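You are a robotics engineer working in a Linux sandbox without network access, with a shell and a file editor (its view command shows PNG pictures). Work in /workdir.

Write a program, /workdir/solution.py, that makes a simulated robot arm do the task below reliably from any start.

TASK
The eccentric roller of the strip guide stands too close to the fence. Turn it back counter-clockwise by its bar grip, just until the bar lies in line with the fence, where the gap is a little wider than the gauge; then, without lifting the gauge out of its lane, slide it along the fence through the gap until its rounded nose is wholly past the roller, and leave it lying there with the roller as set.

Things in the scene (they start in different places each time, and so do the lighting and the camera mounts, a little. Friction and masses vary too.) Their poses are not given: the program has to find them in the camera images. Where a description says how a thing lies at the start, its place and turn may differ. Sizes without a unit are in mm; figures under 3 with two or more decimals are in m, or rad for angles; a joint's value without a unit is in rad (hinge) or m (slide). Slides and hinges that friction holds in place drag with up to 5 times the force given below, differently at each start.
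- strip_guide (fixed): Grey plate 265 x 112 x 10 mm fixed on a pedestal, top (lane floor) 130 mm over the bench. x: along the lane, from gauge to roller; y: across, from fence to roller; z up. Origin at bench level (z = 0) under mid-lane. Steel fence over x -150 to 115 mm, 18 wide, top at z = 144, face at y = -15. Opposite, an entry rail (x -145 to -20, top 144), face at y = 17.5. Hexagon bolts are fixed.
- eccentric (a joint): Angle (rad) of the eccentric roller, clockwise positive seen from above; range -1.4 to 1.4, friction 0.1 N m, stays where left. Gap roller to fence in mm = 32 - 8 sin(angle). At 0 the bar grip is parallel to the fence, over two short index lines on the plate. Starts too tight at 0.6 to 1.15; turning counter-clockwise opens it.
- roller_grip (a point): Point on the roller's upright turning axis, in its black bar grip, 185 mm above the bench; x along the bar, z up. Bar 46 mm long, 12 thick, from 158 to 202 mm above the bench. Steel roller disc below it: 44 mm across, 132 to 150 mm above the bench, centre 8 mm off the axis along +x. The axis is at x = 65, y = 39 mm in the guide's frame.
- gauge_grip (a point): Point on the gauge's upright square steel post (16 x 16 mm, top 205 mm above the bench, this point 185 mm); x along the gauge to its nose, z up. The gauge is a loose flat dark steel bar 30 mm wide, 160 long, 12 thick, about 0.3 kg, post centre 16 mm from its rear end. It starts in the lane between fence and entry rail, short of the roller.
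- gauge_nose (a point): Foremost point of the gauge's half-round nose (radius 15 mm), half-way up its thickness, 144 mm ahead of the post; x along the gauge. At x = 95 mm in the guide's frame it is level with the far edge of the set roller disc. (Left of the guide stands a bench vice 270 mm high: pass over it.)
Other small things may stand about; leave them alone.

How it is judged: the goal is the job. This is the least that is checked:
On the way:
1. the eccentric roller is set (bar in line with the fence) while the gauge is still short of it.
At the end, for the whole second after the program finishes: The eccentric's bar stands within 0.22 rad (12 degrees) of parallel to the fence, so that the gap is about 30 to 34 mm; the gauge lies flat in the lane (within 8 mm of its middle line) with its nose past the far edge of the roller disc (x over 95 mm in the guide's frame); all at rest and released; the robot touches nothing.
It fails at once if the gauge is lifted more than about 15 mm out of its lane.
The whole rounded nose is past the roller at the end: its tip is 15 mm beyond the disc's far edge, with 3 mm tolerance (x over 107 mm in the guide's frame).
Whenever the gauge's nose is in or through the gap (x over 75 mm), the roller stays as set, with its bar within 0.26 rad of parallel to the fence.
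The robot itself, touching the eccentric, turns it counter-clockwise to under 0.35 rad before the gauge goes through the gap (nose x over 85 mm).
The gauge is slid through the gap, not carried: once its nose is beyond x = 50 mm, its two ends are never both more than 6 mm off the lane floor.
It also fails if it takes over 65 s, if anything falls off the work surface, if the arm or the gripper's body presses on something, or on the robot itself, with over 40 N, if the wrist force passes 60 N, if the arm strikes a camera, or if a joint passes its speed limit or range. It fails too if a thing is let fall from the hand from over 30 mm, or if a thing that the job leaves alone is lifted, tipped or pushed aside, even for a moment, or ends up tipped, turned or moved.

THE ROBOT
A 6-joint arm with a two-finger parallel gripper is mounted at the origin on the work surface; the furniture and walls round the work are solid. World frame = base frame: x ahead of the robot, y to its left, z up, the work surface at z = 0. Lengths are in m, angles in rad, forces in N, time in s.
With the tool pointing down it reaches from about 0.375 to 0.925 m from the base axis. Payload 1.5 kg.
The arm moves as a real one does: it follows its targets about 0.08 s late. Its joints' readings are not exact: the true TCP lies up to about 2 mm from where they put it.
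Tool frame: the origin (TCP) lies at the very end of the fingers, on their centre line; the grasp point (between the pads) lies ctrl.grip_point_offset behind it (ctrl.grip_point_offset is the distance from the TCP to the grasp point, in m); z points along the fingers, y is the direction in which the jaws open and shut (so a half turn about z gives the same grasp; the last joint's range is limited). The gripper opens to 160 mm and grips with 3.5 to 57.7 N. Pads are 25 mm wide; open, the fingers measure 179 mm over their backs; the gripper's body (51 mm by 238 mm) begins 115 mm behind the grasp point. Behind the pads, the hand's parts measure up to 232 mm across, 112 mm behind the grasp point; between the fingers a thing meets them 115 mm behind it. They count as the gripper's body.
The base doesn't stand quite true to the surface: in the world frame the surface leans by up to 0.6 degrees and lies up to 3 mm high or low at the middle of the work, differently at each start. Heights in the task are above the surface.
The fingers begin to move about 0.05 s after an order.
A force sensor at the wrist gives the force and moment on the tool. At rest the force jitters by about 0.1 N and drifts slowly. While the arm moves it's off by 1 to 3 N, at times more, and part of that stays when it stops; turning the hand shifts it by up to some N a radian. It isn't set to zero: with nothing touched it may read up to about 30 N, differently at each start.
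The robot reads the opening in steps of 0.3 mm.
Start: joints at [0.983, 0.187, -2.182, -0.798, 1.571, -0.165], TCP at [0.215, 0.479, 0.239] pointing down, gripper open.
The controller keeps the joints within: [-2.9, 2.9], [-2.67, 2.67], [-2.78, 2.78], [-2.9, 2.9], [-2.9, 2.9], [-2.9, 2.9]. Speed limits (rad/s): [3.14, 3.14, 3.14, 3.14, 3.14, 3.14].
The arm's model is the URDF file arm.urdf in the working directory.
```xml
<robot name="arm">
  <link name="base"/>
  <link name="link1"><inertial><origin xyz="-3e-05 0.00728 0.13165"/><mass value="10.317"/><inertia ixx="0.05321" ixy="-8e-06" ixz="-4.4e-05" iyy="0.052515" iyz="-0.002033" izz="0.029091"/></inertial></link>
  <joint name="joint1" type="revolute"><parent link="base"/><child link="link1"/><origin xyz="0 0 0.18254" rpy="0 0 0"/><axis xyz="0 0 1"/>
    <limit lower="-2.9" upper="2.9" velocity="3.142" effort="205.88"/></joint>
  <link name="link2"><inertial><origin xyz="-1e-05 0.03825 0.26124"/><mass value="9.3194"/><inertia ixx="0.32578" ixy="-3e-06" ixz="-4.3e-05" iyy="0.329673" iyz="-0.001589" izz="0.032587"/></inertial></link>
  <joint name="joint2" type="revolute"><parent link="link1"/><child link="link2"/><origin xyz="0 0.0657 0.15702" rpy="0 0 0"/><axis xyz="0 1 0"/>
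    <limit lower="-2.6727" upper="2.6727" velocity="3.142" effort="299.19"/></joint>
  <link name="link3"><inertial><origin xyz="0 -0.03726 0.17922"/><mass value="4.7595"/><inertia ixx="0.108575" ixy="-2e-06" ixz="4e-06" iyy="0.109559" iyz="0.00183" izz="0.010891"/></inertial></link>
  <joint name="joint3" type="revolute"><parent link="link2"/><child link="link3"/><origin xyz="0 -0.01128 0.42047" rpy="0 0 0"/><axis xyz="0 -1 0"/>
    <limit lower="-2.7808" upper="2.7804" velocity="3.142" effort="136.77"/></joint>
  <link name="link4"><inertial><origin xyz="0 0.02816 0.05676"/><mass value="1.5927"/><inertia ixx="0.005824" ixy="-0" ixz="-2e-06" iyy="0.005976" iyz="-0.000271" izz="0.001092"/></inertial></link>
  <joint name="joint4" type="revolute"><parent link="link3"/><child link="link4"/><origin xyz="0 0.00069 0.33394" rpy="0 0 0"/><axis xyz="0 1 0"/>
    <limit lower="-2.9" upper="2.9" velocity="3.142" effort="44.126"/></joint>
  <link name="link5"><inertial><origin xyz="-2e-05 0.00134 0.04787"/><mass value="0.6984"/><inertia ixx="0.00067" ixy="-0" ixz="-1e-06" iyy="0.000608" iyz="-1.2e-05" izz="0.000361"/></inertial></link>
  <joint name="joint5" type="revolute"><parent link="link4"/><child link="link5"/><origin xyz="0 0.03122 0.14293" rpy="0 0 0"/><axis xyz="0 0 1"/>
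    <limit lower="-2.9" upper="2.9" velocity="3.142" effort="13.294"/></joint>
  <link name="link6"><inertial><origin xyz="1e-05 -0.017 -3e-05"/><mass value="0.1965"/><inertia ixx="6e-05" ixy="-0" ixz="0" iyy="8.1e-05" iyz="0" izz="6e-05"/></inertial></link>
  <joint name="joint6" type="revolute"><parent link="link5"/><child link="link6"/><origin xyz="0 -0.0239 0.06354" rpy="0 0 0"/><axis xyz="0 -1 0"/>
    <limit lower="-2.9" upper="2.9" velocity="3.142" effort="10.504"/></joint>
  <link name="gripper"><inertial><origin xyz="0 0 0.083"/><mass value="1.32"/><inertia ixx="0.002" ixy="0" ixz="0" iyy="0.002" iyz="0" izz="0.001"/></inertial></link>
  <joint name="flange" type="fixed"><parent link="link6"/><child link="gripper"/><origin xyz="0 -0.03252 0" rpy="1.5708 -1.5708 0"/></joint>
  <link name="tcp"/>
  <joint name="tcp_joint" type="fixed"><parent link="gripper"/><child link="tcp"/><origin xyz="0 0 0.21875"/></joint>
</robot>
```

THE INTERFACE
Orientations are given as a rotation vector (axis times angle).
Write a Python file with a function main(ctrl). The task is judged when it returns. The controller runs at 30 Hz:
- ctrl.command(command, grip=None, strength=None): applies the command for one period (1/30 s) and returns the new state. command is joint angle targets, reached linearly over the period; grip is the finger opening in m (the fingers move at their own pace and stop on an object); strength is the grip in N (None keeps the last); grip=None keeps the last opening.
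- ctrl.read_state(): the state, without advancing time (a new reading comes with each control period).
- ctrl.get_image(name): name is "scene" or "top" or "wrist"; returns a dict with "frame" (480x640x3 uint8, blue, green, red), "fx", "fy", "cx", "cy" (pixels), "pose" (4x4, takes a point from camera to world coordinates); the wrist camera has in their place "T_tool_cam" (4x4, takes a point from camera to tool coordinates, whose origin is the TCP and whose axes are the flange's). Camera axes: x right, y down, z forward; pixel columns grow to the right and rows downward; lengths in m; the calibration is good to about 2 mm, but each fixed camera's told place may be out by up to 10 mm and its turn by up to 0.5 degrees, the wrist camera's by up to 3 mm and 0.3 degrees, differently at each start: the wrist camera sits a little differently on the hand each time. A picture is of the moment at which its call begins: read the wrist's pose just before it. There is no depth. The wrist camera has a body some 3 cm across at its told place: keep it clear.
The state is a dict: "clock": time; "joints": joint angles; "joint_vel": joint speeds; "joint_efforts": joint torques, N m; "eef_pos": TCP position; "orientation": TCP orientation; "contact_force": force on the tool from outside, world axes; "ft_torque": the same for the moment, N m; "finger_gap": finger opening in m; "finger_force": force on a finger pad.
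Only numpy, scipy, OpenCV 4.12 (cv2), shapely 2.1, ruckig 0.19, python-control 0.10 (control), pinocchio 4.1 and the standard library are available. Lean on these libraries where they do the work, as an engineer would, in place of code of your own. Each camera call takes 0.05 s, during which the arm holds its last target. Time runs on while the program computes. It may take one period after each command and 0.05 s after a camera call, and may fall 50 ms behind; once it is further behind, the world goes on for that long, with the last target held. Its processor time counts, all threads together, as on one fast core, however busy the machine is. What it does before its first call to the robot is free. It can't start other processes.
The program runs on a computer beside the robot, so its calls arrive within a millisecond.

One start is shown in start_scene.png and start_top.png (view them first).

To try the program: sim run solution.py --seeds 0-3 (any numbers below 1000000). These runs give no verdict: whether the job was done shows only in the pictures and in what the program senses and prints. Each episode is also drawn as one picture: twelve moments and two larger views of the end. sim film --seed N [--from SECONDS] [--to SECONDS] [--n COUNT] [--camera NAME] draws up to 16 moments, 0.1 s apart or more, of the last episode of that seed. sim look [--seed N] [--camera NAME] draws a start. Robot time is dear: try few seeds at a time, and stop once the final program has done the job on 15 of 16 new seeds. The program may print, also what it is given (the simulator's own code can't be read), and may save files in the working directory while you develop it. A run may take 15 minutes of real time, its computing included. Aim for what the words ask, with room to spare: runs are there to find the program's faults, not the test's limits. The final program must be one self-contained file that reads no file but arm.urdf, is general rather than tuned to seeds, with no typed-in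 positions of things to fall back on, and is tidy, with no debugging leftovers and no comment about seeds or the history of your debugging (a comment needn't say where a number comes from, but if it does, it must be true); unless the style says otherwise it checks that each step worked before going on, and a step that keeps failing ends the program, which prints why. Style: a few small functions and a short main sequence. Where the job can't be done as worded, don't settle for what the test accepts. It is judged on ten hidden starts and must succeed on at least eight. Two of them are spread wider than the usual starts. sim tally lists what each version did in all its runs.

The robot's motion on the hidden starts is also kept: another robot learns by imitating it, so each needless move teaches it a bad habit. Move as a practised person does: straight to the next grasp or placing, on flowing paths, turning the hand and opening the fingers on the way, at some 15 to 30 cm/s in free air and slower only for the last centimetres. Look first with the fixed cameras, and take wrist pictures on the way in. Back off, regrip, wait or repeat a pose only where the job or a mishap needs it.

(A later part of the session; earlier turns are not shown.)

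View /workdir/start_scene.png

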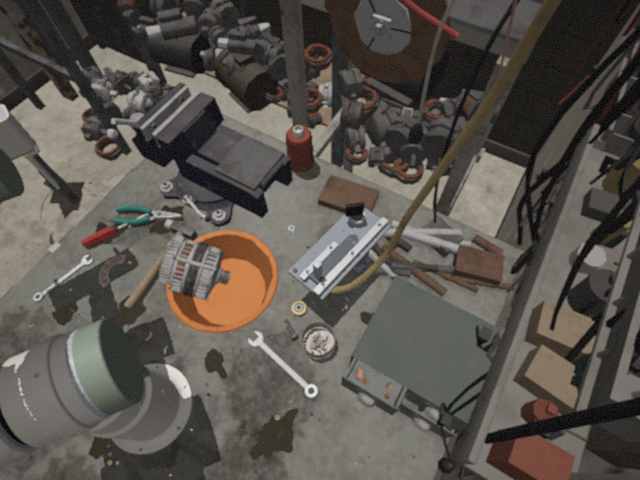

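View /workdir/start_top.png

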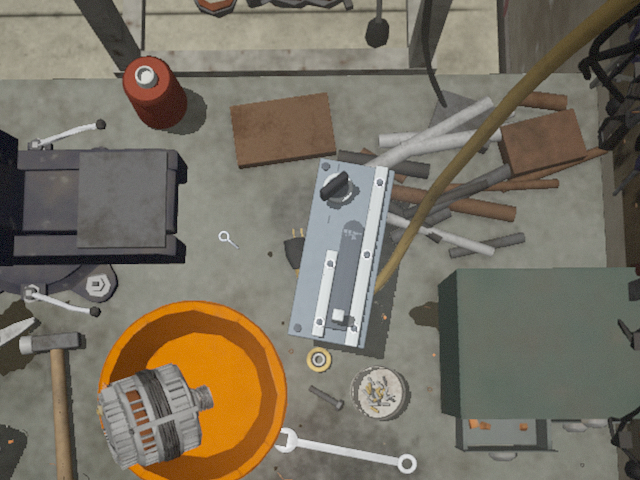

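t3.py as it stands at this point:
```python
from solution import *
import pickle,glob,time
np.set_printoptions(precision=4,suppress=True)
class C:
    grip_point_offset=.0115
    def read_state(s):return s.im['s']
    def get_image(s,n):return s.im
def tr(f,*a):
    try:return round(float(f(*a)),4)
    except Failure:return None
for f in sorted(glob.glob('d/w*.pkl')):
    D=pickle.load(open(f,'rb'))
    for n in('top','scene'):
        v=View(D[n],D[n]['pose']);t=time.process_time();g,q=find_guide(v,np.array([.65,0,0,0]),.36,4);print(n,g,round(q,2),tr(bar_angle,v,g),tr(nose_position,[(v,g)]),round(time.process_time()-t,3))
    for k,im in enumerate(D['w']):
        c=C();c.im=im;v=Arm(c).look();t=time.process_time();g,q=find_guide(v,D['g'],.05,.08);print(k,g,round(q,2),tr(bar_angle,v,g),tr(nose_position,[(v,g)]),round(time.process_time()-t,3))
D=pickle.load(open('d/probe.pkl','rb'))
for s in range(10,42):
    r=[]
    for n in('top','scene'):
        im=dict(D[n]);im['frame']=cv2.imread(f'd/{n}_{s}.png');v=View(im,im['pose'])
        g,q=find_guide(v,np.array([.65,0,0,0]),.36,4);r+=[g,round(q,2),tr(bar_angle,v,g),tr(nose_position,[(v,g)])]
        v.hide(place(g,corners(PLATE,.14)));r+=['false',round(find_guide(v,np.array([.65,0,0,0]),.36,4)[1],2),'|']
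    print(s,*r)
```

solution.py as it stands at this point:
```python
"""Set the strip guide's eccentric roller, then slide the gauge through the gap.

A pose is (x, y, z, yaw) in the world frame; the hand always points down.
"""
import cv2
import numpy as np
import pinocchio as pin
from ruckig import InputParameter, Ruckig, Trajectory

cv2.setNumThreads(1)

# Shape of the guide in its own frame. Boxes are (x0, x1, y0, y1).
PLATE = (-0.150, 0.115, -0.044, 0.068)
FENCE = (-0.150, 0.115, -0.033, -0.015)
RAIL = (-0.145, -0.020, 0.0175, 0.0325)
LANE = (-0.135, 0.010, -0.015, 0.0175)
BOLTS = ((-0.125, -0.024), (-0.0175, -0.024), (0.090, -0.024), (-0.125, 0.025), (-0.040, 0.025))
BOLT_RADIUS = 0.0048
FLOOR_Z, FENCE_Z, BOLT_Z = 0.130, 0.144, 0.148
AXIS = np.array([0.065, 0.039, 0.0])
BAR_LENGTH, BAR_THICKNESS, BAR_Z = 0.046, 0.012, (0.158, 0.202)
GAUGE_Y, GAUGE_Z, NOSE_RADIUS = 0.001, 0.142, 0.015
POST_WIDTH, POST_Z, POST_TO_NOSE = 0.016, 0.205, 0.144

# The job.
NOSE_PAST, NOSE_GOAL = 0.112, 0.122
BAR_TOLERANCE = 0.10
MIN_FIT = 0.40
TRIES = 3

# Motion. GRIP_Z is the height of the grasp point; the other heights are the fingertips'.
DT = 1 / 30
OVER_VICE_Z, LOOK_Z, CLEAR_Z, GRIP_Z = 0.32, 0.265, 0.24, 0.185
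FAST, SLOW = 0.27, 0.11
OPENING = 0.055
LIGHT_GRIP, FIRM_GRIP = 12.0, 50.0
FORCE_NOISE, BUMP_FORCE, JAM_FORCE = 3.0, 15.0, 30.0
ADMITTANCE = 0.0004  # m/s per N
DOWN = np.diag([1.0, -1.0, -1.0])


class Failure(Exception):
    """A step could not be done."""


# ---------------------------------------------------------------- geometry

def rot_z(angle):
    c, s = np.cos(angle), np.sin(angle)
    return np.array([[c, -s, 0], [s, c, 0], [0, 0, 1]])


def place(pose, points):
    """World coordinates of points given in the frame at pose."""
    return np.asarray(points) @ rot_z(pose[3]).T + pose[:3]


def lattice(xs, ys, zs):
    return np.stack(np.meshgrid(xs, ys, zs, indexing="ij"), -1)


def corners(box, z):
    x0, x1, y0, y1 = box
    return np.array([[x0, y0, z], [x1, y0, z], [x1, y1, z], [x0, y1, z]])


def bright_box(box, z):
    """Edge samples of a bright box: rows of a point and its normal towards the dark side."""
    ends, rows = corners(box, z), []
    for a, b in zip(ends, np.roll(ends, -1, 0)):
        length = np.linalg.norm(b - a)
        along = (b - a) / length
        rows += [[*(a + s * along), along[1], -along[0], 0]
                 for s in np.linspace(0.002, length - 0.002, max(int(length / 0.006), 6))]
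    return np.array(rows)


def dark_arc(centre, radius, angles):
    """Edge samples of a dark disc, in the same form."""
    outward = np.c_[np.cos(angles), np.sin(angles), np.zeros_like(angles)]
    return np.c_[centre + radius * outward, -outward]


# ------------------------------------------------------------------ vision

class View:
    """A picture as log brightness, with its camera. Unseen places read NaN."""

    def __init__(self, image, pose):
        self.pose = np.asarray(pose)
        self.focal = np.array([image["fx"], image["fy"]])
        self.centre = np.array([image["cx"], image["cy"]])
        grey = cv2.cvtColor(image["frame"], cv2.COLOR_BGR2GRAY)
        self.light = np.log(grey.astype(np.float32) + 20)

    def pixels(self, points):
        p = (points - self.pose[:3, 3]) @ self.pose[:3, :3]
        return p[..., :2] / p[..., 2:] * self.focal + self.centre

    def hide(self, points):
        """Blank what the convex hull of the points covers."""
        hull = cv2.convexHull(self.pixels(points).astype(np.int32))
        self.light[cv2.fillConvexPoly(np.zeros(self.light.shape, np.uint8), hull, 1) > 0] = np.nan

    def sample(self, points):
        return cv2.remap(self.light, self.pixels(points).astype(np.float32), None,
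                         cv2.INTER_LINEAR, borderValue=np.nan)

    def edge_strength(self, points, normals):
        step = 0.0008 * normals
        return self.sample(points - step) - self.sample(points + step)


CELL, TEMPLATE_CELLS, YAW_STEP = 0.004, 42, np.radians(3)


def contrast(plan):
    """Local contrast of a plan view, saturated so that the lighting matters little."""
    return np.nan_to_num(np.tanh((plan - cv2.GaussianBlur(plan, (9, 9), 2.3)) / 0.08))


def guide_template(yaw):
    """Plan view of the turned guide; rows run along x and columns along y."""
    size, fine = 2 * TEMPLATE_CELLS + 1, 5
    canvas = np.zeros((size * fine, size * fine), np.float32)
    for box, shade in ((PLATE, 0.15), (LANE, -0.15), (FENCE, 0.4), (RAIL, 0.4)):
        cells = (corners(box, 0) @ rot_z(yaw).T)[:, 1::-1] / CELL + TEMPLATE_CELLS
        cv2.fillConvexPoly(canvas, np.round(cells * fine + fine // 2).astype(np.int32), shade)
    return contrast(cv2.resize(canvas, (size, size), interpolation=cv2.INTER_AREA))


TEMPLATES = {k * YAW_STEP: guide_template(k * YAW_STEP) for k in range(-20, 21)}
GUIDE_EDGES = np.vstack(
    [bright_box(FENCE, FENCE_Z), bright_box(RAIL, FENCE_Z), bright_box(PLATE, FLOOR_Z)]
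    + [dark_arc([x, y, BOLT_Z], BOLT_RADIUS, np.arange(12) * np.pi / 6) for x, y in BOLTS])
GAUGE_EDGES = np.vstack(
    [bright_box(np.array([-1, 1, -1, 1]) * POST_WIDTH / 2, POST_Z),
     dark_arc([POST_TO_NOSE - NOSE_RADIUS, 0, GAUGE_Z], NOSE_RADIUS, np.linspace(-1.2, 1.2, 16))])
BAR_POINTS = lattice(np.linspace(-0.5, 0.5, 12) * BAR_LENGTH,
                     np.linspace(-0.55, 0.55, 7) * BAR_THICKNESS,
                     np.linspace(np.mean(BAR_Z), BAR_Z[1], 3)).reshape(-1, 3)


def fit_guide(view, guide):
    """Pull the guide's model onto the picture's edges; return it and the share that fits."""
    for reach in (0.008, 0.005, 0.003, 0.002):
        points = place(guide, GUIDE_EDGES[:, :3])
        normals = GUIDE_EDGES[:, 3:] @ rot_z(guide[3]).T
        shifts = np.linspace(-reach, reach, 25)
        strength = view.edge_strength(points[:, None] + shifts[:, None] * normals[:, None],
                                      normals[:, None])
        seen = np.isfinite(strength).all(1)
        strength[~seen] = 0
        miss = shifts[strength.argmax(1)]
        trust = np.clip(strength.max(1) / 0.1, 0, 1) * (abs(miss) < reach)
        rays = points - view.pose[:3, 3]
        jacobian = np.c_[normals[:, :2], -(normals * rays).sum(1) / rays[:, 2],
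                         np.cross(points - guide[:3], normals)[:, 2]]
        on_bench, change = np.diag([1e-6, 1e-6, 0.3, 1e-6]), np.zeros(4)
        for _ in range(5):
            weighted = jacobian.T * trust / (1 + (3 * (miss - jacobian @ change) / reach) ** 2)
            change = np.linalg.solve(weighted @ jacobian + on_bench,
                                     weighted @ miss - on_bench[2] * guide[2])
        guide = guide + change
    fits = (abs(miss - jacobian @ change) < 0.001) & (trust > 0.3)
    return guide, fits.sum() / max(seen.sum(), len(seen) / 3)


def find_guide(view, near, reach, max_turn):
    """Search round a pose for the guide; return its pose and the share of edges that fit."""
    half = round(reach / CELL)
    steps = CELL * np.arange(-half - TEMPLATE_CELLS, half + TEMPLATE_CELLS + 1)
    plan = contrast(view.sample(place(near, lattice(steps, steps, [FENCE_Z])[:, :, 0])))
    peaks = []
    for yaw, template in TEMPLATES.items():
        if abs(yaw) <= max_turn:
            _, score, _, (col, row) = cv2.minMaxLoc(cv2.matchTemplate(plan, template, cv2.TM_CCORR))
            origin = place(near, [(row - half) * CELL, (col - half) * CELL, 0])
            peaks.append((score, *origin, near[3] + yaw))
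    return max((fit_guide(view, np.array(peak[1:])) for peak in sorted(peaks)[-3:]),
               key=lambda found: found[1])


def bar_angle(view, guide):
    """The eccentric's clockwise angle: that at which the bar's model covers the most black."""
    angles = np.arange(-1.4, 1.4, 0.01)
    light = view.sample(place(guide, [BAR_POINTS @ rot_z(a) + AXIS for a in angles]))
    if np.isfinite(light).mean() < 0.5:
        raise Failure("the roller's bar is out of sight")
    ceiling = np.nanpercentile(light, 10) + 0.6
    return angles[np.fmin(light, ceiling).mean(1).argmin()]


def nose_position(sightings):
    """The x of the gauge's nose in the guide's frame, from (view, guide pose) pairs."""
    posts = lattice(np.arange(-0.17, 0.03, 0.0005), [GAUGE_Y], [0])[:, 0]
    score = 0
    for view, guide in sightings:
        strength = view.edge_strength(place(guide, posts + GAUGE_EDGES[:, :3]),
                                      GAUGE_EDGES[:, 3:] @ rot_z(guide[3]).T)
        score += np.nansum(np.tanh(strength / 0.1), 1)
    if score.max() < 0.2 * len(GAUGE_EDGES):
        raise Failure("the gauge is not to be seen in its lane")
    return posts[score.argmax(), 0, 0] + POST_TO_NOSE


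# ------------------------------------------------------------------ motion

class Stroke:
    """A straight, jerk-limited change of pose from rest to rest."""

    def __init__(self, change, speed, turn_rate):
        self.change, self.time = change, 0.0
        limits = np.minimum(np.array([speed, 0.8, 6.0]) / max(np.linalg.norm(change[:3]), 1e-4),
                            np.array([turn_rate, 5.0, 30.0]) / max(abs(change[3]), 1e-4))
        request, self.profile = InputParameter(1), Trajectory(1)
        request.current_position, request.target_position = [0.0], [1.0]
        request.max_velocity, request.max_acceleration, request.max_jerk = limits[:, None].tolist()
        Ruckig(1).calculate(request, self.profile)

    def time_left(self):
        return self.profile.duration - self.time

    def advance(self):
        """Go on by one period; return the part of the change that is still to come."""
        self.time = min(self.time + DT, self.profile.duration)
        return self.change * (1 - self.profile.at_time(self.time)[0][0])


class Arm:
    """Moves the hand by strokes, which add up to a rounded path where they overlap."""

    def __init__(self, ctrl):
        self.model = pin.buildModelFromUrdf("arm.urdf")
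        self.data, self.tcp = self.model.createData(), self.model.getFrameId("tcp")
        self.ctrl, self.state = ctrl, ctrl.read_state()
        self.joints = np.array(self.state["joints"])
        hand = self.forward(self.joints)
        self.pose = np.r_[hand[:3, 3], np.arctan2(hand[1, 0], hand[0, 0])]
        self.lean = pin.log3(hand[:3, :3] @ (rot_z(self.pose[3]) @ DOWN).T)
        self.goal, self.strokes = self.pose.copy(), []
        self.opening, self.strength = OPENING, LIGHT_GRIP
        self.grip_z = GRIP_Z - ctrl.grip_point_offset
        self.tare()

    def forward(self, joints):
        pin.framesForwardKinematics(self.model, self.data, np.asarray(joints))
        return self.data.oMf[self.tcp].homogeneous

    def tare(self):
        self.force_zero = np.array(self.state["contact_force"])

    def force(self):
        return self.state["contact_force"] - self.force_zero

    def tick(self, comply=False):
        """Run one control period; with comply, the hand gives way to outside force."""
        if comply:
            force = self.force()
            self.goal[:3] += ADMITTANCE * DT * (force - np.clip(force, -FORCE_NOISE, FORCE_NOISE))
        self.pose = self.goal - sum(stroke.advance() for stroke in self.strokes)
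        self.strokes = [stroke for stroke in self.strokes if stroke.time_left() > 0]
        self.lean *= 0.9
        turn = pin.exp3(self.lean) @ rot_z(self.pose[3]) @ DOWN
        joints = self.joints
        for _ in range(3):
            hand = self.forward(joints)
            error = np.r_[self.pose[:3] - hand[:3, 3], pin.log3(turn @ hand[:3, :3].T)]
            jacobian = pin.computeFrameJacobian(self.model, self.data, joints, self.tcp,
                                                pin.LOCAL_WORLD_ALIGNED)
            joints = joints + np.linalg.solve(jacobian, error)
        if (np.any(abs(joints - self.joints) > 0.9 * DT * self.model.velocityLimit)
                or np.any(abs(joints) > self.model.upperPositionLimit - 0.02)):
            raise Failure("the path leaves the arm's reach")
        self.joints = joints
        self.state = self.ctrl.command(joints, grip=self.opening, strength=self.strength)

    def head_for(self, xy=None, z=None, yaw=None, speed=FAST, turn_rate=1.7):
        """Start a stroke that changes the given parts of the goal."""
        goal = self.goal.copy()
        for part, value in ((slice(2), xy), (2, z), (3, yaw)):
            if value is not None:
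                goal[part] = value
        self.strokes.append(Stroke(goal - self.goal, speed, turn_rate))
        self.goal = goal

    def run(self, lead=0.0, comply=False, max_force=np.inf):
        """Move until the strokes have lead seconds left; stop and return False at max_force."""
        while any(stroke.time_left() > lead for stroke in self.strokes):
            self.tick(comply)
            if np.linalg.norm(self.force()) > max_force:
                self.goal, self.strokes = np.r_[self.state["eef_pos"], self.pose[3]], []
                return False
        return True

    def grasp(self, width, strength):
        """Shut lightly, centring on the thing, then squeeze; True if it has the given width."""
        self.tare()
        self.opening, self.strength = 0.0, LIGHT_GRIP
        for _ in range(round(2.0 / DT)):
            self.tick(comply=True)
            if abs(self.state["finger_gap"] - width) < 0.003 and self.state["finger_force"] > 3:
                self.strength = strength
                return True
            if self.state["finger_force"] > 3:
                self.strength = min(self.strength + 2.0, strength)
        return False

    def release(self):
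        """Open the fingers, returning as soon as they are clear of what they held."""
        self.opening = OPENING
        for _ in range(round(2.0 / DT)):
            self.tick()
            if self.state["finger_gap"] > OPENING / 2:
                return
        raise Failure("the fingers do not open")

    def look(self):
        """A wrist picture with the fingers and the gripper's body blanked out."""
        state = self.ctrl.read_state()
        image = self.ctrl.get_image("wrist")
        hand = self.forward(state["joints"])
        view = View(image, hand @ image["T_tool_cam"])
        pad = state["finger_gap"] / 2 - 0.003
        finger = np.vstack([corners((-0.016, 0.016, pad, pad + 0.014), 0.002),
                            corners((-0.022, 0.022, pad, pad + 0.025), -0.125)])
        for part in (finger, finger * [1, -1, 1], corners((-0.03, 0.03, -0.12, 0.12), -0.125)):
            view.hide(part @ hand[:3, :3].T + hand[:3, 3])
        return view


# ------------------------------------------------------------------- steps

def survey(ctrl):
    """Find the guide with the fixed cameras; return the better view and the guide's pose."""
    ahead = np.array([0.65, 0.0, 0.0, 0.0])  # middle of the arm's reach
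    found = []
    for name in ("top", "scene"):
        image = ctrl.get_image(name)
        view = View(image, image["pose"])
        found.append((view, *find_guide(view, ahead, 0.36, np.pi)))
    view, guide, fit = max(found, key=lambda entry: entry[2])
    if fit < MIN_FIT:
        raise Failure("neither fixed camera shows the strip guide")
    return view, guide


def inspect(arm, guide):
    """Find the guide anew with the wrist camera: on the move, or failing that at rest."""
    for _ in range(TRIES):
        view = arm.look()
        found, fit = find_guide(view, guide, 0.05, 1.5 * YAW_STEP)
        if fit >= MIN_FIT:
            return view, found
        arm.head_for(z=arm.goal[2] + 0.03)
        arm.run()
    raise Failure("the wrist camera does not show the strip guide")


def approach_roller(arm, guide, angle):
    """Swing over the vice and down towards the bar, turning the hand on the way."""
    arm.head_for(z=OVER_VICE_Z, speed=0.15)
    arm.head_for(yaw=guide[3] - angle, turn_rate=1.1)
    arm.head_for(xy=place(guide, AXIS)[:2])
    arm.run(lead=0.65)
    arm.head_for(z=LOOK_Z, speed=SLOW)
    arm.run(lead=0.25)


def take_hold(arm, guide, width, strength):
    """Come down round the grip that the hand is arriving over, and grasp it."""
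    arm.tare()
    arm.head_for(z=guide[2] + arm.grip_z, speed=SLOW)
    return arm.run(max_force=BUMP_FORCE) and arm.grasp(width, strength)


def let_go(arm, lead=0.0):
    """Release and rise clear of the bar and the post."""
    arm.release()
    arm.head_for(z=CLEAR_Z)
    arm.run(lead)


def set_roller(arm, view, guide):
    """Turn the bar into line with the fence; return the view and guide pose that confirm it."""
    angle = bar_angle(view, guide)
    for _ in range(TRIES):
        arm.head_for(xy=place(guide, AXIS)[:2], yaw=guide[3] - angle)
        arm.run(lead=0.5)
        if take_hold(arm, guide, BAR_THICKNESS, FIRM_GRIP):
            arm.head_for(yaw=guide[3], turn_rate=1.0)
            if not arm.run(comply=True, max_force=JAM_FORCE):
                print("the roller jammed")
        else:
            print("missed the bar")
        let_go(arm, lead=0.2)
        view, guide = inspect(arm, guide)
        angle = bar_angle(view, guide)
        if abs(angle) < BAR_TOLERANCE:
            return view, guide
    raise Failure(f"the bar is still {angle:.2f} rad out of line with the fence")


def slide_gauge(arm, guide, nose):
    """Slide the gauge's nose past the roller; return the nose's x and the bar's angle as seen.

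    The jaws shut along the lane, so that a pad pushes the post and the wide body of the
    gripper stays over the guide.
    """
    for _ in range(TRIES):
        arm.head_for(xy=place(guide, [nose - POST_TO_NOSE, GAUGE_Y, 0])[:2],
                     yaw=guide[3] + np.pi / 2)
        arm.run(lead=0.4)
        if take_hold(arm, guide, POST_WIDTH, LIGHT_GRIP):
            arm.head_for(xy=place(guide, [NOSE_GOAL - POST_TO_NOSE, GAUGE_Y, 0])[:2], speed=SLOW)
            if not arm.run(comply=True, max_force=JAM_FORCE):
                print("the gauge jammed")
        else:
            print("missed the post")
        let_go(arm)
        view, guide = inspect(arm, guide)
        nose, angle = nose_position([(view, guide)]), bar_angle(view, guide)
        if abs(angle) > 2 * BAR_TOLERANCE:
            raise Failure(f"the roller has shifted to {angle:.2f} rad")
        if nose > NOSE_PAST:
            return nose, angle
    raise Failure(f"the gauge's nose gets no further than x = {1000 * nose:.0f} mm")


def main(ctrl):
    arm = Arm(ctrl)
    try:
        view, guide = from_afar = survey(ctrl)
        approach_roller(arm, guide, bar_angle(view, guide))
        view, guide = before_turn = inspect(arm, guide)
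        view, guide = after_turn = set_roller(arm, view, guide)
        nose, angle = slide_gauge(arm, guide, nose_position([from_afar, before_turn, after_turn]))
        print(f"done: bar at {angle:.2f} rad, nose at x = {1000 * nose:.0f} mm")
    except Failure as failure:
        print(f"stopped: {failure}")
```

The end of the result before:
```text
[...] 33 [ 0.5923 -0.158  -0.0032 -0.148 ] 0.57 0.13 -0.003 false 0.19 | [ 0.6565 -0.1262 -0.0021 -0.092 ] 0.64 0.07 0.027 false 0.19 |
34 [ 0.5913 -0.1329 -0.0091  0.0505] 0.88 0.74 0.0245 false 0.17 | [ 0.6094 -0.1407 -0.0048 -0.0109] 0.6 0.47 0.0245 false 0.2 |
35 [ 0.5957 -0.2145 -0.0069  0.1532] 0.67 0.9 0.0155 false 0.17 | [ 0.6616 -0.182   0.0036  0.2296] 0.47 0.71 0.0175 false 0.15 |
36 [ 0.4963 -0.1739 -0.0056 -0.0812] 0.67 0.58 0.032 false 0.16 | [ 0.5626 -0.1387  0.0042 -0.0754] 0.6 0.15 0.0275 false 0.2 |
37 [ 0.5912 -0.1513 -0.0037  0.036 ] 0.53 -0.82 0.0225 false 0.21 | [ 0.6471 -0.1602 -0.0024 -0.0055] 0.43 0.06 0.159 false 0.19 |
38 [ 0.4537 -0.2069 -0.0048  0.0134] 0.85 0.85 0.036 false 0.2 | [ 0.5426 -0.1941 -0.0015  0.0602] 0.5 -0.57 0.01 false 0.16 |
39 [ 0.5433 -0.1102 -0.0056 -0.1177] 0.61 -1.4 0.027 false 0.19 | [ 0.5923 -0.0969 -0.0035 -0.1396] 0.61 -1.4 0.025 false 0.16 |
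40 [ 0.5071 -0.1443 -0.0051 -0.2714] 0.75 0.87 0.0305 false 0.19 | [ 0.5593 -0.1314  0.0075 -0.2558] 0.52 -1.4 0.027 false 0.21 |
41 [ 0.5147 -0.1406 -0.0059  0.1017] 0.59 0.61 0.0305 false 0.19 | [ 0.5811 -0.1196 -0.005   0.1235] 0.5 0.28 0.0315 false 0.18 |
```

```bash
cd /workdir; cat > t4.py <<'E'
from solution import *
import pickle,glob
R=[]
for f in sorted(glob.glob('d/w*.pkl')):
    D=pickle.load(open(f,'rb'));row=[]
    for im in [D['top'],D['scene']]+D['w'][:4]:
        v=View(im,im['pose']);g,q=find_guide(v,D['g'],.05,.08);a=bar_angle(v,g)
        c=v.pixels(place(g,AXIS+[0,0,.18]));s=4 if 'hand' in im else 7
        M=np.array([[s,0,160-s*c[0]],[0,s,160-s*c[1]]]);I=cv2.warpAffine(im['frame'],M,(320,320),flags=cv2.INTER_CUBIC)
        I=(255*(I/255)**.7).astype('u1')
        for z,col in zip(BAR_Z,((0,255,0),(0,0,255))):
            u=v.pixels(place(g,corners((-.023,.023,-.006,.006),z)@rot_z(a)+AXIS))*s+M[:,2];cv2.polylines(I,[u.round().astype('i4')],True,col)
        row.append(I)
    R.append(np.hstack(row))
cv2.imwrite('m.png',np.vstack(R))
E
python3 t4.py
```

View /workdir/m.png

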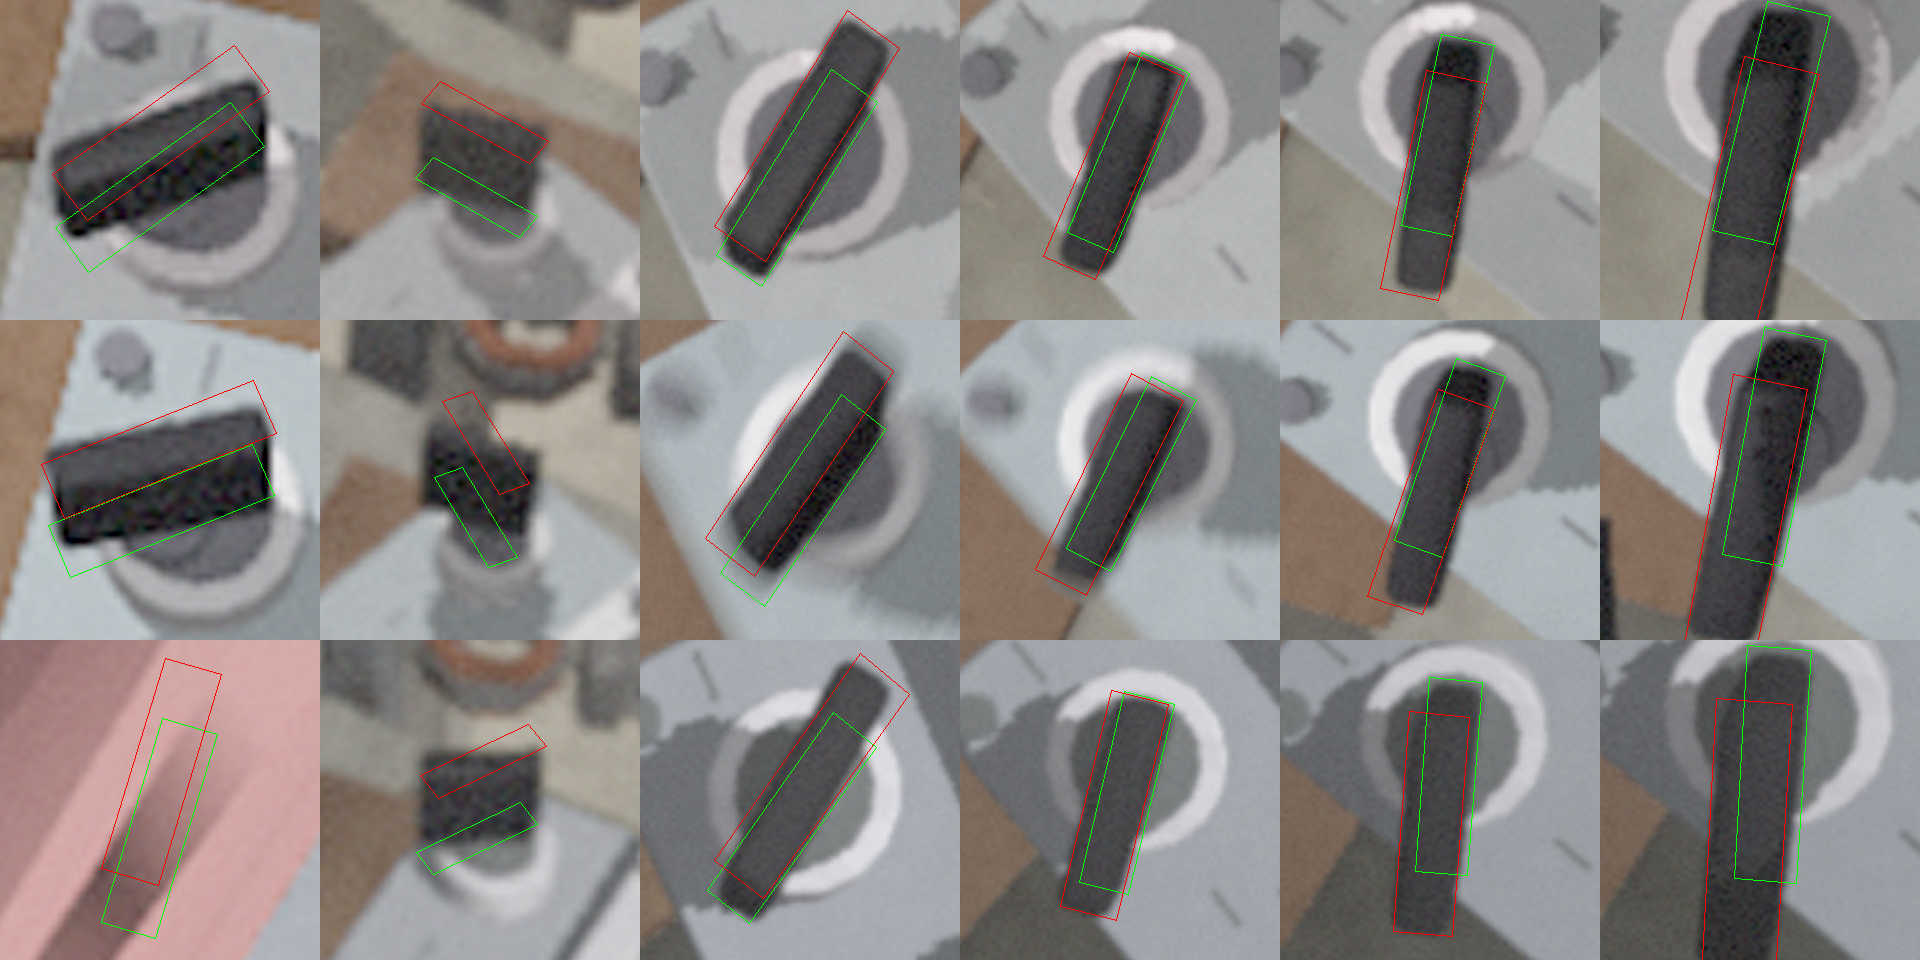

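```bash
cd /workdir; cat > ed.py <<'E'
import re
s=open('solution.py').read()
def rep(a,b):
    global s
    assert s.count(a)==1,a
    s=s.replace(a,b)
def between(a,b,new):
    global s
    i=s.index(a);j=s.index(b,i);s=s[:i]+new+s[j:]
def save():open('solution.py','w').write(s)
E
python3 - <<'E'
from ed import *
rep('''normals):
        step = 0.0008 * normals
''','''normals, spread=0.0008):
        step = spread * normals
''')
rep('BAR_LENGTH, BAR_THICKNESS, BAR_Z = 0.046, 0.012, (0.158, 0.202)','BAR_LENGTH, BAR_THICKNESS, BAR_BOTTOM, BAR_TOP = 0.046, 0.012, 0.158, 0.202')
between('BAR_POINTS = ','def fit_guide','''

def scan_lane(view, guide, edges, xs, spread):
    """How well the edges show in the picture when moved along the lane by each of xs."""
    points = place(guide, lattice(xs, [0], [0])[:, 0] + edges[:, :3])
    strength = view.edge_strength(points, edges[:, 3:] @ rot_z(guide[3]).T, spread)
    return np.nansum(np.tanh(strength / 0.15), 1)


''')
between('    return max((fit_guide','# ------------------------------------------------------------------ motion','''    guide, fit = fit_guide(view, np.array(max(peaks)[1:]))
    # The long edges fit anywhere along the lane; the bolts and the ends settle where.
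    xs, across = np.arange(-0.06, 0.06, 0.002), GUIDE_EDGES[abs(GUIDE_EDGES[:, 3]) > 0.1]
    x = xs[scan_lane(view, guide, across, xs, 0.0025).argmax()]
    shifted = fit_guide(view, np.r_[place(guide, [x, 0, 0]), guide[3]])
    return max((guide, fit), shifted, key=lambda found: found[1])


def bar_angle(view, guide):
    """The eccentric's clockwise angle, from the four sides of the black bar's silhouette."""
    angles = np.arange(-1.4, 1.4, 0.02)
    score = 0
    for side in range(4):
        depth, length = np.roll([BAR_LENGTH, BAR_THICKNESS], side)
        facing = guide[3] - angles + side * np.pi / 2
        outward = np.c_[np.cos(facing), np.sin(facing), 0 * facing][:, None]
        middle = place(guide, AXIS) + depth / 2 * outward
        face_shows = ((view.pose[:3, 3] - middle) * outward).sum(-1) > 0
        middle[..., 2] += np.where(face_shows, BAR_BOTTOM, BAR_TOP)
        line = middle + length * np.linspace(-0.4, 0.4, 14)[:, None] * np.cross([0, 0, 1], outward)
        strength = np.nan_to_num([view.edge_strength(line + slack * outward, -outward)
                                  for slack in np.linspace(-0.0035, 0.0015, 11)])
        score += length * np.tanh(strength / 0.6).mean(2).max(0)
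    return angles[score.argmax()] if score.max() > 0.5 * BAR_LENGTH else None


def nose_position(sightings):
    """The x of the gauge's nose in the guide's frame, from (view, guide pose) pairs."""
    posts = np.arange(-0.17, 0.03, 0.0005)
    score = sum(scan_lane(view, guide, GAUGE_EDGES, posts, 0.0012) for view, guide in sightings)
    if score.max() < 0.2 * len(GAUGE_EDGES):
        raise Failure("the gauge is not to be seen in its lane")
    return posts[score.argmax()] + POST_TO_NOSE


''')
rep('np.linspace(-1.2, 1.2, 16))])\n','np.linspace(-1.2, 1.2, 16))])\nGAUGE_EDGES[:, 1] += GAUGE_Y\n')
rep('''    return angles[score.argmax()] if score.max() > 0.5 * BAR_LENGTH else None
''','''    return angles[score.argmax()], score.max() / (2 * (BAR_LENGTH + BAR_THICKNESS))
''')
rep("The eccentric's clockwise angle, from the four sides of the black bar's silhouette.","The eccentric's clockwise angle, from the black bar's silhouette, and how well that shows.")
between('def inspect','def approach_roller','''def inspect(arm, guide):
    """Find the guide and the bar's angle with the wrist camera: on the move, or else at rest."""
    for _ in range(TRIES):
        view = arm.look()
        found, fit = find_guide(view, guide, 0.05, 1.5 * YAW_STEP)
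        angle, clarity = bar_angle(view, found)
        if fit >= MIN_FIT and clarity >= MIN_CLARITY:
            return Sighting(view, found, angle)
        arm.head_for(z=arm.goal[2] + 0.03)
        arm.run()
    raise Failure("the wrist camera does not show the strip guide and its roller")


''')
rep('''    if fit < MIN_FIT:
        raise Failure("neither fixed camera shows the strip guide")
    return view, guide
''','''    if fit < MIN_FIT_AFAR:
        raise Failure("neither fixed camera shows the strip guide")
    angle, _ = max((bar_angle(*entry[:2]) for entry in found if entry[2] >= MIN_FIT_AFAR),
                   key=lambda reading: reading[1])
    return Sighting(view, guide, np.clip(angle, *START_ANGLES))
''')
rep("Find the guide with the fixed cameras; return the better view and the guide's pose.","Find the guide and the bar's angle, each with the fixed camera that shows it better.")
rep('MIN_FIT = 0.40\n','START_ANGLES = (0.6, 1.15)\nMIN_FIT, MIN_FIT_AFAR, MIN_CLARITY = 0.45, 0.28, 0.2\n')
rep('import cv2\n','from collections import namedtuple\n\nimport cv2\n')
rep('''

class Failure''','''
Sighting = namedtuple("Sighting", "view guide angle")


class Failure''')
rep("from (view, guide pose) pairs","from its outline and its post's top")
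rep("scan_lane(view, guide, GAUGE_EDGES, posts, 0.0012) for view, guide in sightings","scan_lane(seen.view, seen.guide, GAUGE_EDGES, posts, 0.0012) for seen in sightings")
between('def set_roller','def slide_gauge','''def set_roller(arm, seen):
    """Turn the bar into line with the fence; return the sighting that confirms it."""
    for _ in range(TRIES):
        guide = seen.guide
        arm.head_for(xy=place(guide, AXIS)[:2], yaw=guide[3] - seen.angle)
        arm.run(lead=0.5)
        if take_hold(arm, guide, BAR_THICKNESS, FIRM_GRIP):
            arm.head_for(yaw=guide[3], turn_rate=1.0)
            if not arm.run(comply=True, max_force=JAM_FORCE):
                print("the roller jammed")
        else:
            print("missed the bar")
        let_go(arm, lead=0.2)
        seen = inspect(arm, guide)
        if abs(seen.angle) < BAR_TOLERANCE:
            return seen
    raise Failure(f"the bar is still {seen.angle:.2f} rad out of line with the fence")


''')
rep('''        view, guide = inspect(arm, guide)
        nose, angle = nose_position([(view, guide)]), bar_angle(view, guide)
''','''        seen = inspect(arm, guide)
        guide, angle, nose = seen.guide, seen.angle, nose_position([seen])
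''')
between('        view, guide = from_afar','        print(f"done','''        from_afar = survey(ctrl)
        approach_roller(arm, from_afar.guide, from_afar.angle)
        before_turn = inspect(arm, from_afar.guide)
        after_turn = set_roller(arm, before_turn)
        nose = nose_position([from_afar, before_turn, after_turn])
        nose, angle = slide_gauge(arm, after_turn.guide, nose)
''')
save()
E
sed -i 's/return round(float(f(\*a)),4)/return np.round(f(*a),3)/' t3.py; OMP_NUM_THREADS=1 python3 t3.py
```

```text
Traceback (most recent call last):
  File "/workdir/t3.py", line 14, in <module>
    v=View(D[n],D[n]['pose']);t=time.process_time();g,q=find_guide(v,np.array([.65,0,0,0]),.36,4);print(n,g,round(q,2),tr(bar_angle,v,g),tr(nose_position,[(v,g)]),round(time.process_time()-t,3))
                                                                                                                                         ~~^^^^^^^^^^^^^^^^^^^^^^^
  File "/workdir/t3.py", line 9, in tr
    try:return np.round(f(*a),3)
                        ~^^^^
  File "/workdir/solution.py", line 219, in nose_position
    score = sum(scan_lane(seen.view, seen.guide, GAUGE_EDGES, posts, 0.0012) for seen in sightings)
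  File "/workdir/solution.py", line 219, in <genexpr>
    score = sum(scan_lane(seen.view, seen.guide, GAUGE_EDGES, posts, 0.0012) for seen in sightings)
                          ^^^^^^^^^
AttributeError: 'tuple' object has no attribute 'view'
```

```bash
cd /workdir; sed -i 's/\[(v,g)\]/[Sighting(v,g,0)]/' t3.py; OMP_NUM_THREADS=1 python3 t3.py
```

```text
top [ 0.5855 -0.1812  0.     -0.2068] 0.82 [1.    0.792] 0.028 0.097
scene [ 0.5811 -0.1739  0.0039 -0.1994] 0.55 [1.    0.255] 0.028 0.135
0 [ 0.5826 -0.1729  0.0016 -0.2108] 0.76 [1.   0.81] 0.029 0.042
1 [ 0.5836 -0.172   0.0013 -0.2095] 0.81 [1.    0.782] 0.029 0.024
2 [ 0.5841 -0.1714  0.0015 -0.2092] 0.8 [0.98  0.774] 0.03 0.041
3 [ 0.584  -0.1715  0.0011 -0.2097] 0.81 [1.    0.801] 0.031 0.049
4 [ 0.5839 -0.1727  0.0017 -0.2113] 0.87 [1.    0.848] 0.03 0.03
5 [ 0.5839 -0.1741  0.0013 -0.2102] 0.84 [0.9   0.098] 0.029 0.032
top [ 0.6116 -0.1623 -0.0046 -0.2367] 0.85 [1.14  0.805] 0.019 0.103
scene [ 0.6109 -0.1665  0.0005 -0.2347] 0.52 [1.12 0.32] 0.019 0.118
0 [ 0.6216 -0.1611 -0.006  -0.2423] 0.5 [1.14  0.738] 0.019 0.041
1 [ 0.6228 -0.161  -0.0049 -0.255 ] 0.71 [1.1   0.699] 0.02 0.037
2 [ 0.6223 -0.1585 -0.0067 -0.2471] 0.88 [1.12  0.747] 0.02 0.033
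3 [ 0.6224 -0.1584 -0.0068 -0.2471] 0.86 [1.12 0.79] 0.02 0.051
4 [ 0.6221 -0.1609 -0.0061 -0.2472] 0.9 [1.12  0.831] 0.02 0.038
5 [ 0.622  -0.1619 -0.007  -0.2471] 0.87 [0.14  0.041] 0.018 0.037
top [ 0.6277 -0.2035  0.003  -0.0121] 0.71 [0.46  0.162] 0.023 0.124
scene [ 0.6308 -0.2007  0.0045 -0.0229] 0.38 [1.04  0.337] -0.022 0.119
0 [ 0.6292 -0.1925 -0.002  -0.0256] 0.84 [0.98  0.695] 0.025 0.039
1 [ 0.63   -0.1919 -0.0018 -0.0231] 0.87 [0.98  0.575] 0.025 0.025
2 [ 0.6303 -0.1917 -0.0016 -0.0225] 0.91 [0.98  0.545] 0.026 0.027
3 [ 0.63   -0.1919 -0.0019 -0.0223] 0.95 [0.98 0.63] 0.026 0.034
4 [ 0.6299 -0.1922 -0.0008 -0.0222] 0.83 [0.98  0.665] 0.026 0.03
5 [ 0.6306 -0.1933 -0.0009 -0.0239] 0.84 [0.52  0.064] None 0.025
10 [ 0.6025 -0.0812 -0.0051 -0.1722] 0.46 [1.    0.249] 0.026 false 0.18 | [ 0.6344 -0.0856 -0.0013 -0.18  ] 0.53 [0.88  0.226] 0.027 false 0.18 |
11 [ 0.5831 -0.1672 -0.0049 -0.2666] 0.72 [1.12  0.821] 0.021 false 0.2 | [ 0.6484 -0.1705 -0.0024 -0.2648] 0.41 [1.16  0.317] 0.02 false 0.19 |
12 [ 0.6153 -0.1524 -0.004  -0.2128] 0.43 [1.38  0.286] 0.023 false 0.2 | [ 0.6722 -0.1416  0.0059 -0.1819] 0.5 [1.1   0.242] 0.021 false 0.18 |
13 [ 0.6006 -0.2067 -0.0069 -0.1347] 0.88 [1.12  0.626] 0.017 false 0.2 | [ 0.6356 -0.176   0.0057 -0.1294] 0.46 [1.08  0.281] 0.016 false 0.17 |
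14 [ 0.541  -0.2496 -0.0037  0.1479] 0.79 [0.88  0.748] 0.031 false 0.18 | [ 0.5765 -0.2458 -0.0047  0.1486] 0.58 [0.88  0.198] 0.028 false 0.19 |
15 [ 0.5067 -0.1356 -0.0064 -0.2461] 0.82 [0.86  0.634] 0.028 false 0.18 | [ 0.5434 -0.1124 -0.001  -0.2065] 0.58 [0.94  0.379] 0.028 false 0.21 |
16 [ 0.5877 -0.2422 -0.0041 -0.1057] 0.51 [0.74 0.46] 0.029 false 0.19 | [ 0.6332 -0.2248 -0.0046 -0.1289] 0.52 [0.64  0.339] 0.027 false 0.17 |
17 [ 0.5872 -0.2179 -0.0045 -0.0852] 0.87 [1.02 0.59] 0.02 false 0.2 | [ 0.6127 -0.2107 -0.002  -0.0943] 0.59 [1.1   0.315] 0.02 false 0.18 |
18 [ 0.5217 -0.1534 -0.0037 -0.2227] 0.51 [1.04  0.409] 0.037 false 0.21 | [ 0.5539 -0.151  -0.0058 -0.2248] 0.53 [0.86  0.258] 0.035 false 0.19 |
19 [ 0.5574 -0.1768 -0.0042 -0.2204] 0.49 [0.98  0.313] 0.022 false 0.21 | [ 0.5964 -0.1863 -0.0043 -0.2841] 0.51 [0.9   0.294] 0.023 false 0.15 |
20 [ 0.6101 -0.1786 -0.0034 -0.0104] 0.64 [0.22  0.073] 0.024 false 0.21 | [ 0.6389 -0.1766 -0.0017  0.0183] 0.38 [1.06  0.348] 0.024 false 0.15 |
21 [ 0.5259 -0.1767 -0.006  -0.2527] 0.51 [1.2   0.279] 0.029 false 0.21 | [ 0.5862 -0.1934 -0.0053 -0.2492] 0.49 [1.22  0.302] -0.008 false 0.2 |
22 [ 0.5897 -0.1826 -0.0048  0.0159] 0.53 [0.82  0.336] 0.024 false 0.2 | [ 0.6414 -0.1662 -0.0026  0.0693] 0.57 [0.9   0.145] 0.023 false 0.16 |
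23 [ 0.5724 -0.1585 -0.0048 -0.2422] 0.57 [1.16  0.274] 0.028 false 0.29 | [ 0.6187 -0.1678 -0.0008 -0.2571] 0.51 [0.94  0.251] 0.029 false 0.2 |
24 [ 0.6149 -0.225  -0.0084 -0.0424] 0.85 [1.02  0.807] 0.027 false 0.15 | [ 0.6282 -0.1914 -0.0027  0.0261] 0.55 [1.1   0.375] 0.027 false 0.19 |
25 [ 0.609  -0.1492 -0.0055 -0.1209] 0.58 [0.68 0.58] 0.023 false 0.18 | [ 0.6284 -0.1749 -0.0037 -0.1253] 0.51 [0.62  0.235] 0.086 false 0.18 |
26 [ 0.5831 -0.1557 -0.0041  0.0561] 0.56 [0.92  0.381] 0.033 false 0.18 | [ 0.632  -0.1392  0.0018  0.1245] 0.68 [0.98  0.351] 0.031 false 0.15 |
27 [ 0.5127 -0.2274 -0.0051 -0.1397] 0.51 [0.9   0.356] 0.035 false 0.21 | [ 0.5425 -0.2332  0.0013 -0.0983] 0.66 [0.84  0.302] 0.033 false 0.2 |
28 [ 0.5351 -0.1548 -0.0068 -0.2326] 0.77 [0.9  0.79] 0.018 false 0.19 | [ 0.5679 -0.1559 -0.0044 -0.1702] 0.46 [0.92  0.183] 0.015 false 0.21 |
29 [ 0.5046 -0.1232 -0.0053 -0.1497] 0.58 [0.62  0.852] 0.019 false 0.18 | [ 0.5501 -0.1041 -0.0054 -0.096 ] 0.56 [0.68  0.345] 0.017 false 0.18 |
30 [ 0.5163 -0.2163 -0.0041 -0.0179] 0.55 [0.84  0.511] 0.032 false 0.14 | [ 0.55   -0.1791 -0.0046  0.041 ] 0.59 [1.    0.296] 0.03 false 0.2 |
31 [ 0.6263 -0.082  -0.0049 -0.0585] 0.6 [1.32 0.33] 0.024 false 0.2 | [ 0.6657 -0.0857 -0.0037 -0.0753] 0.48 [1.18  0.174] 0.029 false 0.21 |
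32 [ 0.4412 -0.3415 -0.0001 -0.0053] 0.24 [0.78  0.105] None false 0.56 | [ 0.5298 -0.1293  0.0012 -0.0937] 0.63 [1.1   0.426] 0.029 false 0.2 |
33 [ 0.5922 -0.158  -0.0042 -0.1486] 0.54 [0.72  0.761] -0.003 false 0.13 | [ 0.6565 -0.1262 -0.0021 -0.092 ] 0.64 [0.78  0.154] 0.027 false 0.2 |
34 [ 0.5913 -0.1329 -0.009   0.0506] 0.88 [0.9   0.574] 0.025 false 0.19 | [ 0.6094 -0.1407 -0.0048 -0.0109] 0.6 [0.98  0.235] 0.025 false 0.19 |
35 [ 0.5957 -0.2145 -0.0069  0.1532] 0.67 [1.06  0.526] 0.017 false 0.2 | [ 0.662  -0.1819  0.004   0.2309] 0.45 [1.3   0.295] 0.017 false 0.14 |
36 [ 0.4962 -0.1738 -0.0058 -0.0798] 0.65 [0.74  0.663] 0.032 false 0.21 | [ 0.5625 -0.1387  0.0043 -0.0752] 0.6 [0.8   0.349] 0.028 false 0.2 |
37 [ 0.5912 -0.1513 -0.0037  0.036 ] 0.53 [0.84  0.048] 0.022 false 0.21 | [ 0.6471 -0.1602 -0.0024 -0.0055] 0.43 [-0.12   0.105] 0.159 false 0.17 |
38 [ 0.4537 -0.2069 -0.0048  0.0133] 0.86 [0.86  0.601] 0.036 false 0.2 | [ 0.5206 -0.1953 -0.0021  0.0586] 0.65 [0.94  0.413] 0.032 false 0.14 |
39 [ 0.5433 -0.1102 -0.0057 -0.1178] 0.62 [1.12  0.818] 0.027 false 0.19 | [ 0.5924 -0.097  -0.0036 -0.1402] 0.59 [1.14  0.262] 0.025 false 0.18 |
40 [ 0.5071 -0.1443 -0.005  -0.2715] 0.75 [0.94  0.657] 0.031 false 0.21 | [ 0.5594 -0.1314  0.0075 -0.2552] 0.53 [0.94  0.322] 0.028 false 0.21 |
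41 [ 0.5147 -0.1406 -0.0059  0.1017] 0.59 [0.8   0.551] 0.035 false 0.19 | [ 0.581  -0.1193 -0.0055  0.1252] 0.47 [0.9   0.202] 0.032 false 0.18 |
```

```bash
cd /workdir; python3 - <<'E'
from ed import *
between('    peaks = []','    # The long edges','''    yaws = [yaw for yaw in TEMPLATES if abs(yaw) <= max_turn]
    scores = np.array([cv2.matchTemplate(plan, TEMPLATES[yaw], cv2.TM_CCORR) for yaw in yaws])
    best = scores.max(0)
    peaks = np.argwhere(best == cv2.dilate(best, np.ones((25, 25))))
    candidates = []
    for row, col in sorted(peaks, key=lambda peak: -best[tuple(peak)])[:5]:
        origin = place(near, [(row - half) * CELL, (col - half) * CELL, 0])
        yaw = near[3] + yaws[scores[:, row, col].argmax()]
        candidates.append(fit_guide(view, np.r_[origin, yaw]))
    guide, fit = max(candidates, key=lambda found: found[1])
''')
save()
E
OMP_NUM_THREADS=1 python3 t3.py | awk 'NR<9||/^3[0-3] /'
cat > wrap.py <<'E'

import pickle as _p
_main=main;_insp=inspect;_surv=survey;_LOG={'t':[],'im':[],'seen':[]}
class _C:
    def __init__(s,c):s.c=c;s.grip_point_offset=c.grip_point_offset
    def read_state(s):s.s=s.c.read_state();return s.s
    def get_image(s,n):
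        im=s.c.get_image(n);_LOG['im'].append(dict(im,s=s.s,name=n));return im
    def command(s,q,grip=None,strength=None):
        r=s.c.command(q,grip=grip,strength=strength);_LOG['t'].append((q.copy(),grip,strength,r));return r
def inspect(a,g):
    r=_insp(a,g);_LOG['seen'].append(r);return r
def survey(c):
    r=_surv(c);_LOG['seen'].append(r);return r
def main(ctrl):
    _main(_C(ctrl))
    g=_LOG['seen'][0].guide
    for r in _LOG['seen']:
        try:n=round(nose_position([r]),4)
        except Failure:n=None
        print(np.round(r.guide,4).tolist(),'fit %.2f'%fit_guide(r.view,r.guide)[1],'bar',np.round(bar_angle(r.view,r.guide),2),'nose',n)
    _LOG['seen']=[(r.guide,r.angle) for r in _LOG['seen']]
    f=f'd/r{int(g[0]*1000)}_{int(-g[1]*1000)}.pkl';print(f);_p.dump(_LOG,open(f,'wb'))
E
cat > show.py <<'E'
import pickle,sys,numpy as np,pinocchio as pin
from solution import rot_z
np.set_printoptions(precision=1,suppress=True,linewidth=200,floatmode='fixed')
L=pickle.load(open(sys.argv[1],'rb'));g=L['seen'][1][0];m=pin.buildModelFromUrdf('arm.urdf');d=m.createData()
def fk(q):
    pin.framesForwardKinematics(m,d,q);T=d.oMf[m.getFrameId('tcp')].homogeneous
    return np.r_[(T[:3,3]-g[:3])@rot_z(g[3])*1000,np.degrees(np.arctan2(T[1,0],T[0,0])-g[3])]
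f0=L['t'][0][3]['contact_force']
for q,gr,st,r in L['t'][::int(sys.argv[2])]:
    print('%.2f'%r['clock'],fk(q),fk(r['joints']),(r['contact_force']-f0)@rot_z(g[3]),'%.2f gap %.1f ff %.0f/%.0f'%(r['ft_torque'][2],r['finger_gap']*1e3,r['finger_force'],st))
E
cat solution.py wrap.py > dev.py; sim run dev.py --seeds 0,16
```

```text
top [ 0.5855 -0.1812  0.     -0.2068] 0.82 [1.    0.792] 0.028 0.13
scene [ 0.5811 -0.1739  0.0039 -0.1994] 0.55 [1.    0.255] 0.028 0.121
0 [ 0.5826 -0.1729  0.0016 -0.2108] 0.76 [1.   0.81] 0.029 0.031
1 [ 0.5836 -0.172   0.0013 -0.2095] 0.81 [1.    0.782] 0.029 0.032
2 [ 0.5841 -0.1714  0.0015 -0.2092] 0.8 [0.98  0.774] 0.03 0.032
3 [ 0.584  -0.1715  0.0011 -0.2097] 0.81 [1.    0.801] 0.031 0.033
4 [ 0.5839 -0.1727  0.0017 -0.2113] 0.87 [1.    0.848] 0.03 0.03
5 [ 0.5839 -0.1741  0.0013 -0.2102] 0.84 [0.9   0.098] 0.029 0.031
30 [ 0.5163 -0.2163 -0.0041 -0.0179] 0.55 [0.84  0.511] 0.032 false 0.36 | [ 0.55   -0.1791 -0.0046  0.041 ] 0.59 [1.    0.296] 0.03 false 0.2 |
31 [ 0.6263 -0.082  -0.0049 -0.0585] 0.6 [1.32 0.33] 0.024 false 0.24 | [ 0.6657 -0.0857 -0.0037 -0.0753] 0.48 [1.18  0.174] 0.029 false 0.21 |
32 [ 0.5004 -0.1426 -0.007  -0.1179] 0.56 [1.06  0.897] 0.03 false 0.28 | [ 0.5298 -0.1293  0.0012 -0.0937] 0.63 [1.1   0.426] 0.029 false 0.2 |
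33 [ 0.5922 -0.158  -0.0042 -0.1486] 0.54 [0.72  0.761] -0.003 false 0.21 | [ 0.6565 -0.1262 -0.0021 -0.092 ] 0.64 [0.78  0.154] 0.027 false 0.19 |
seed 0: ran (12.68 s, 0.07 s of it while the program computed)
  peaks (forces smoothed over 0.04 s; joint_speed as a share of its limit): {'wrist_N': 6.89, 'joint_speed': 0.6}
  printed:
    done: bar at 0.00 rad, nose at x = 122 mm
    [0.5645, -0.2417, -0.0003, -0.2512] fit 0.88 bar [0.9  0.76] nose 0.031
    [0.5593, -0.2377, -0.0011, -0.2502] fit 0.74 bar [0.9  0.73] nose 0.032
    [0.5583, -0.239, -0.0006, -0.2493] fit 0.70 bar [0.   0.77] nose 0.1275
    [0.559, -0.2411, -0.0005, -0.249] fit 0.86 bar [0.   0.88] nose 0.1215
    d/r564_241.pkl
seed 16: ran (6.75 s, 0.07 s of it while the program computed)
  peaks (forces smoothed over 0.04 s; joint_speed as a share of its limit): {'wrist_N': 2.57, 'joint_speed': 0.2}
  printed:
    stopped: the wrist camera does not show the strip guide and its roller
    [0.5974, -0.2456, 0.0005, -0.0948] fit 0.90 bar [0.64 0.82] nose 0.027
    d/r597_245.pkl
seed 0 drawn, picture: /workdir/pics/film_6_0.png
seed 16 drawn, picture: /workdir/pics/film_6_16.png
2 run
```

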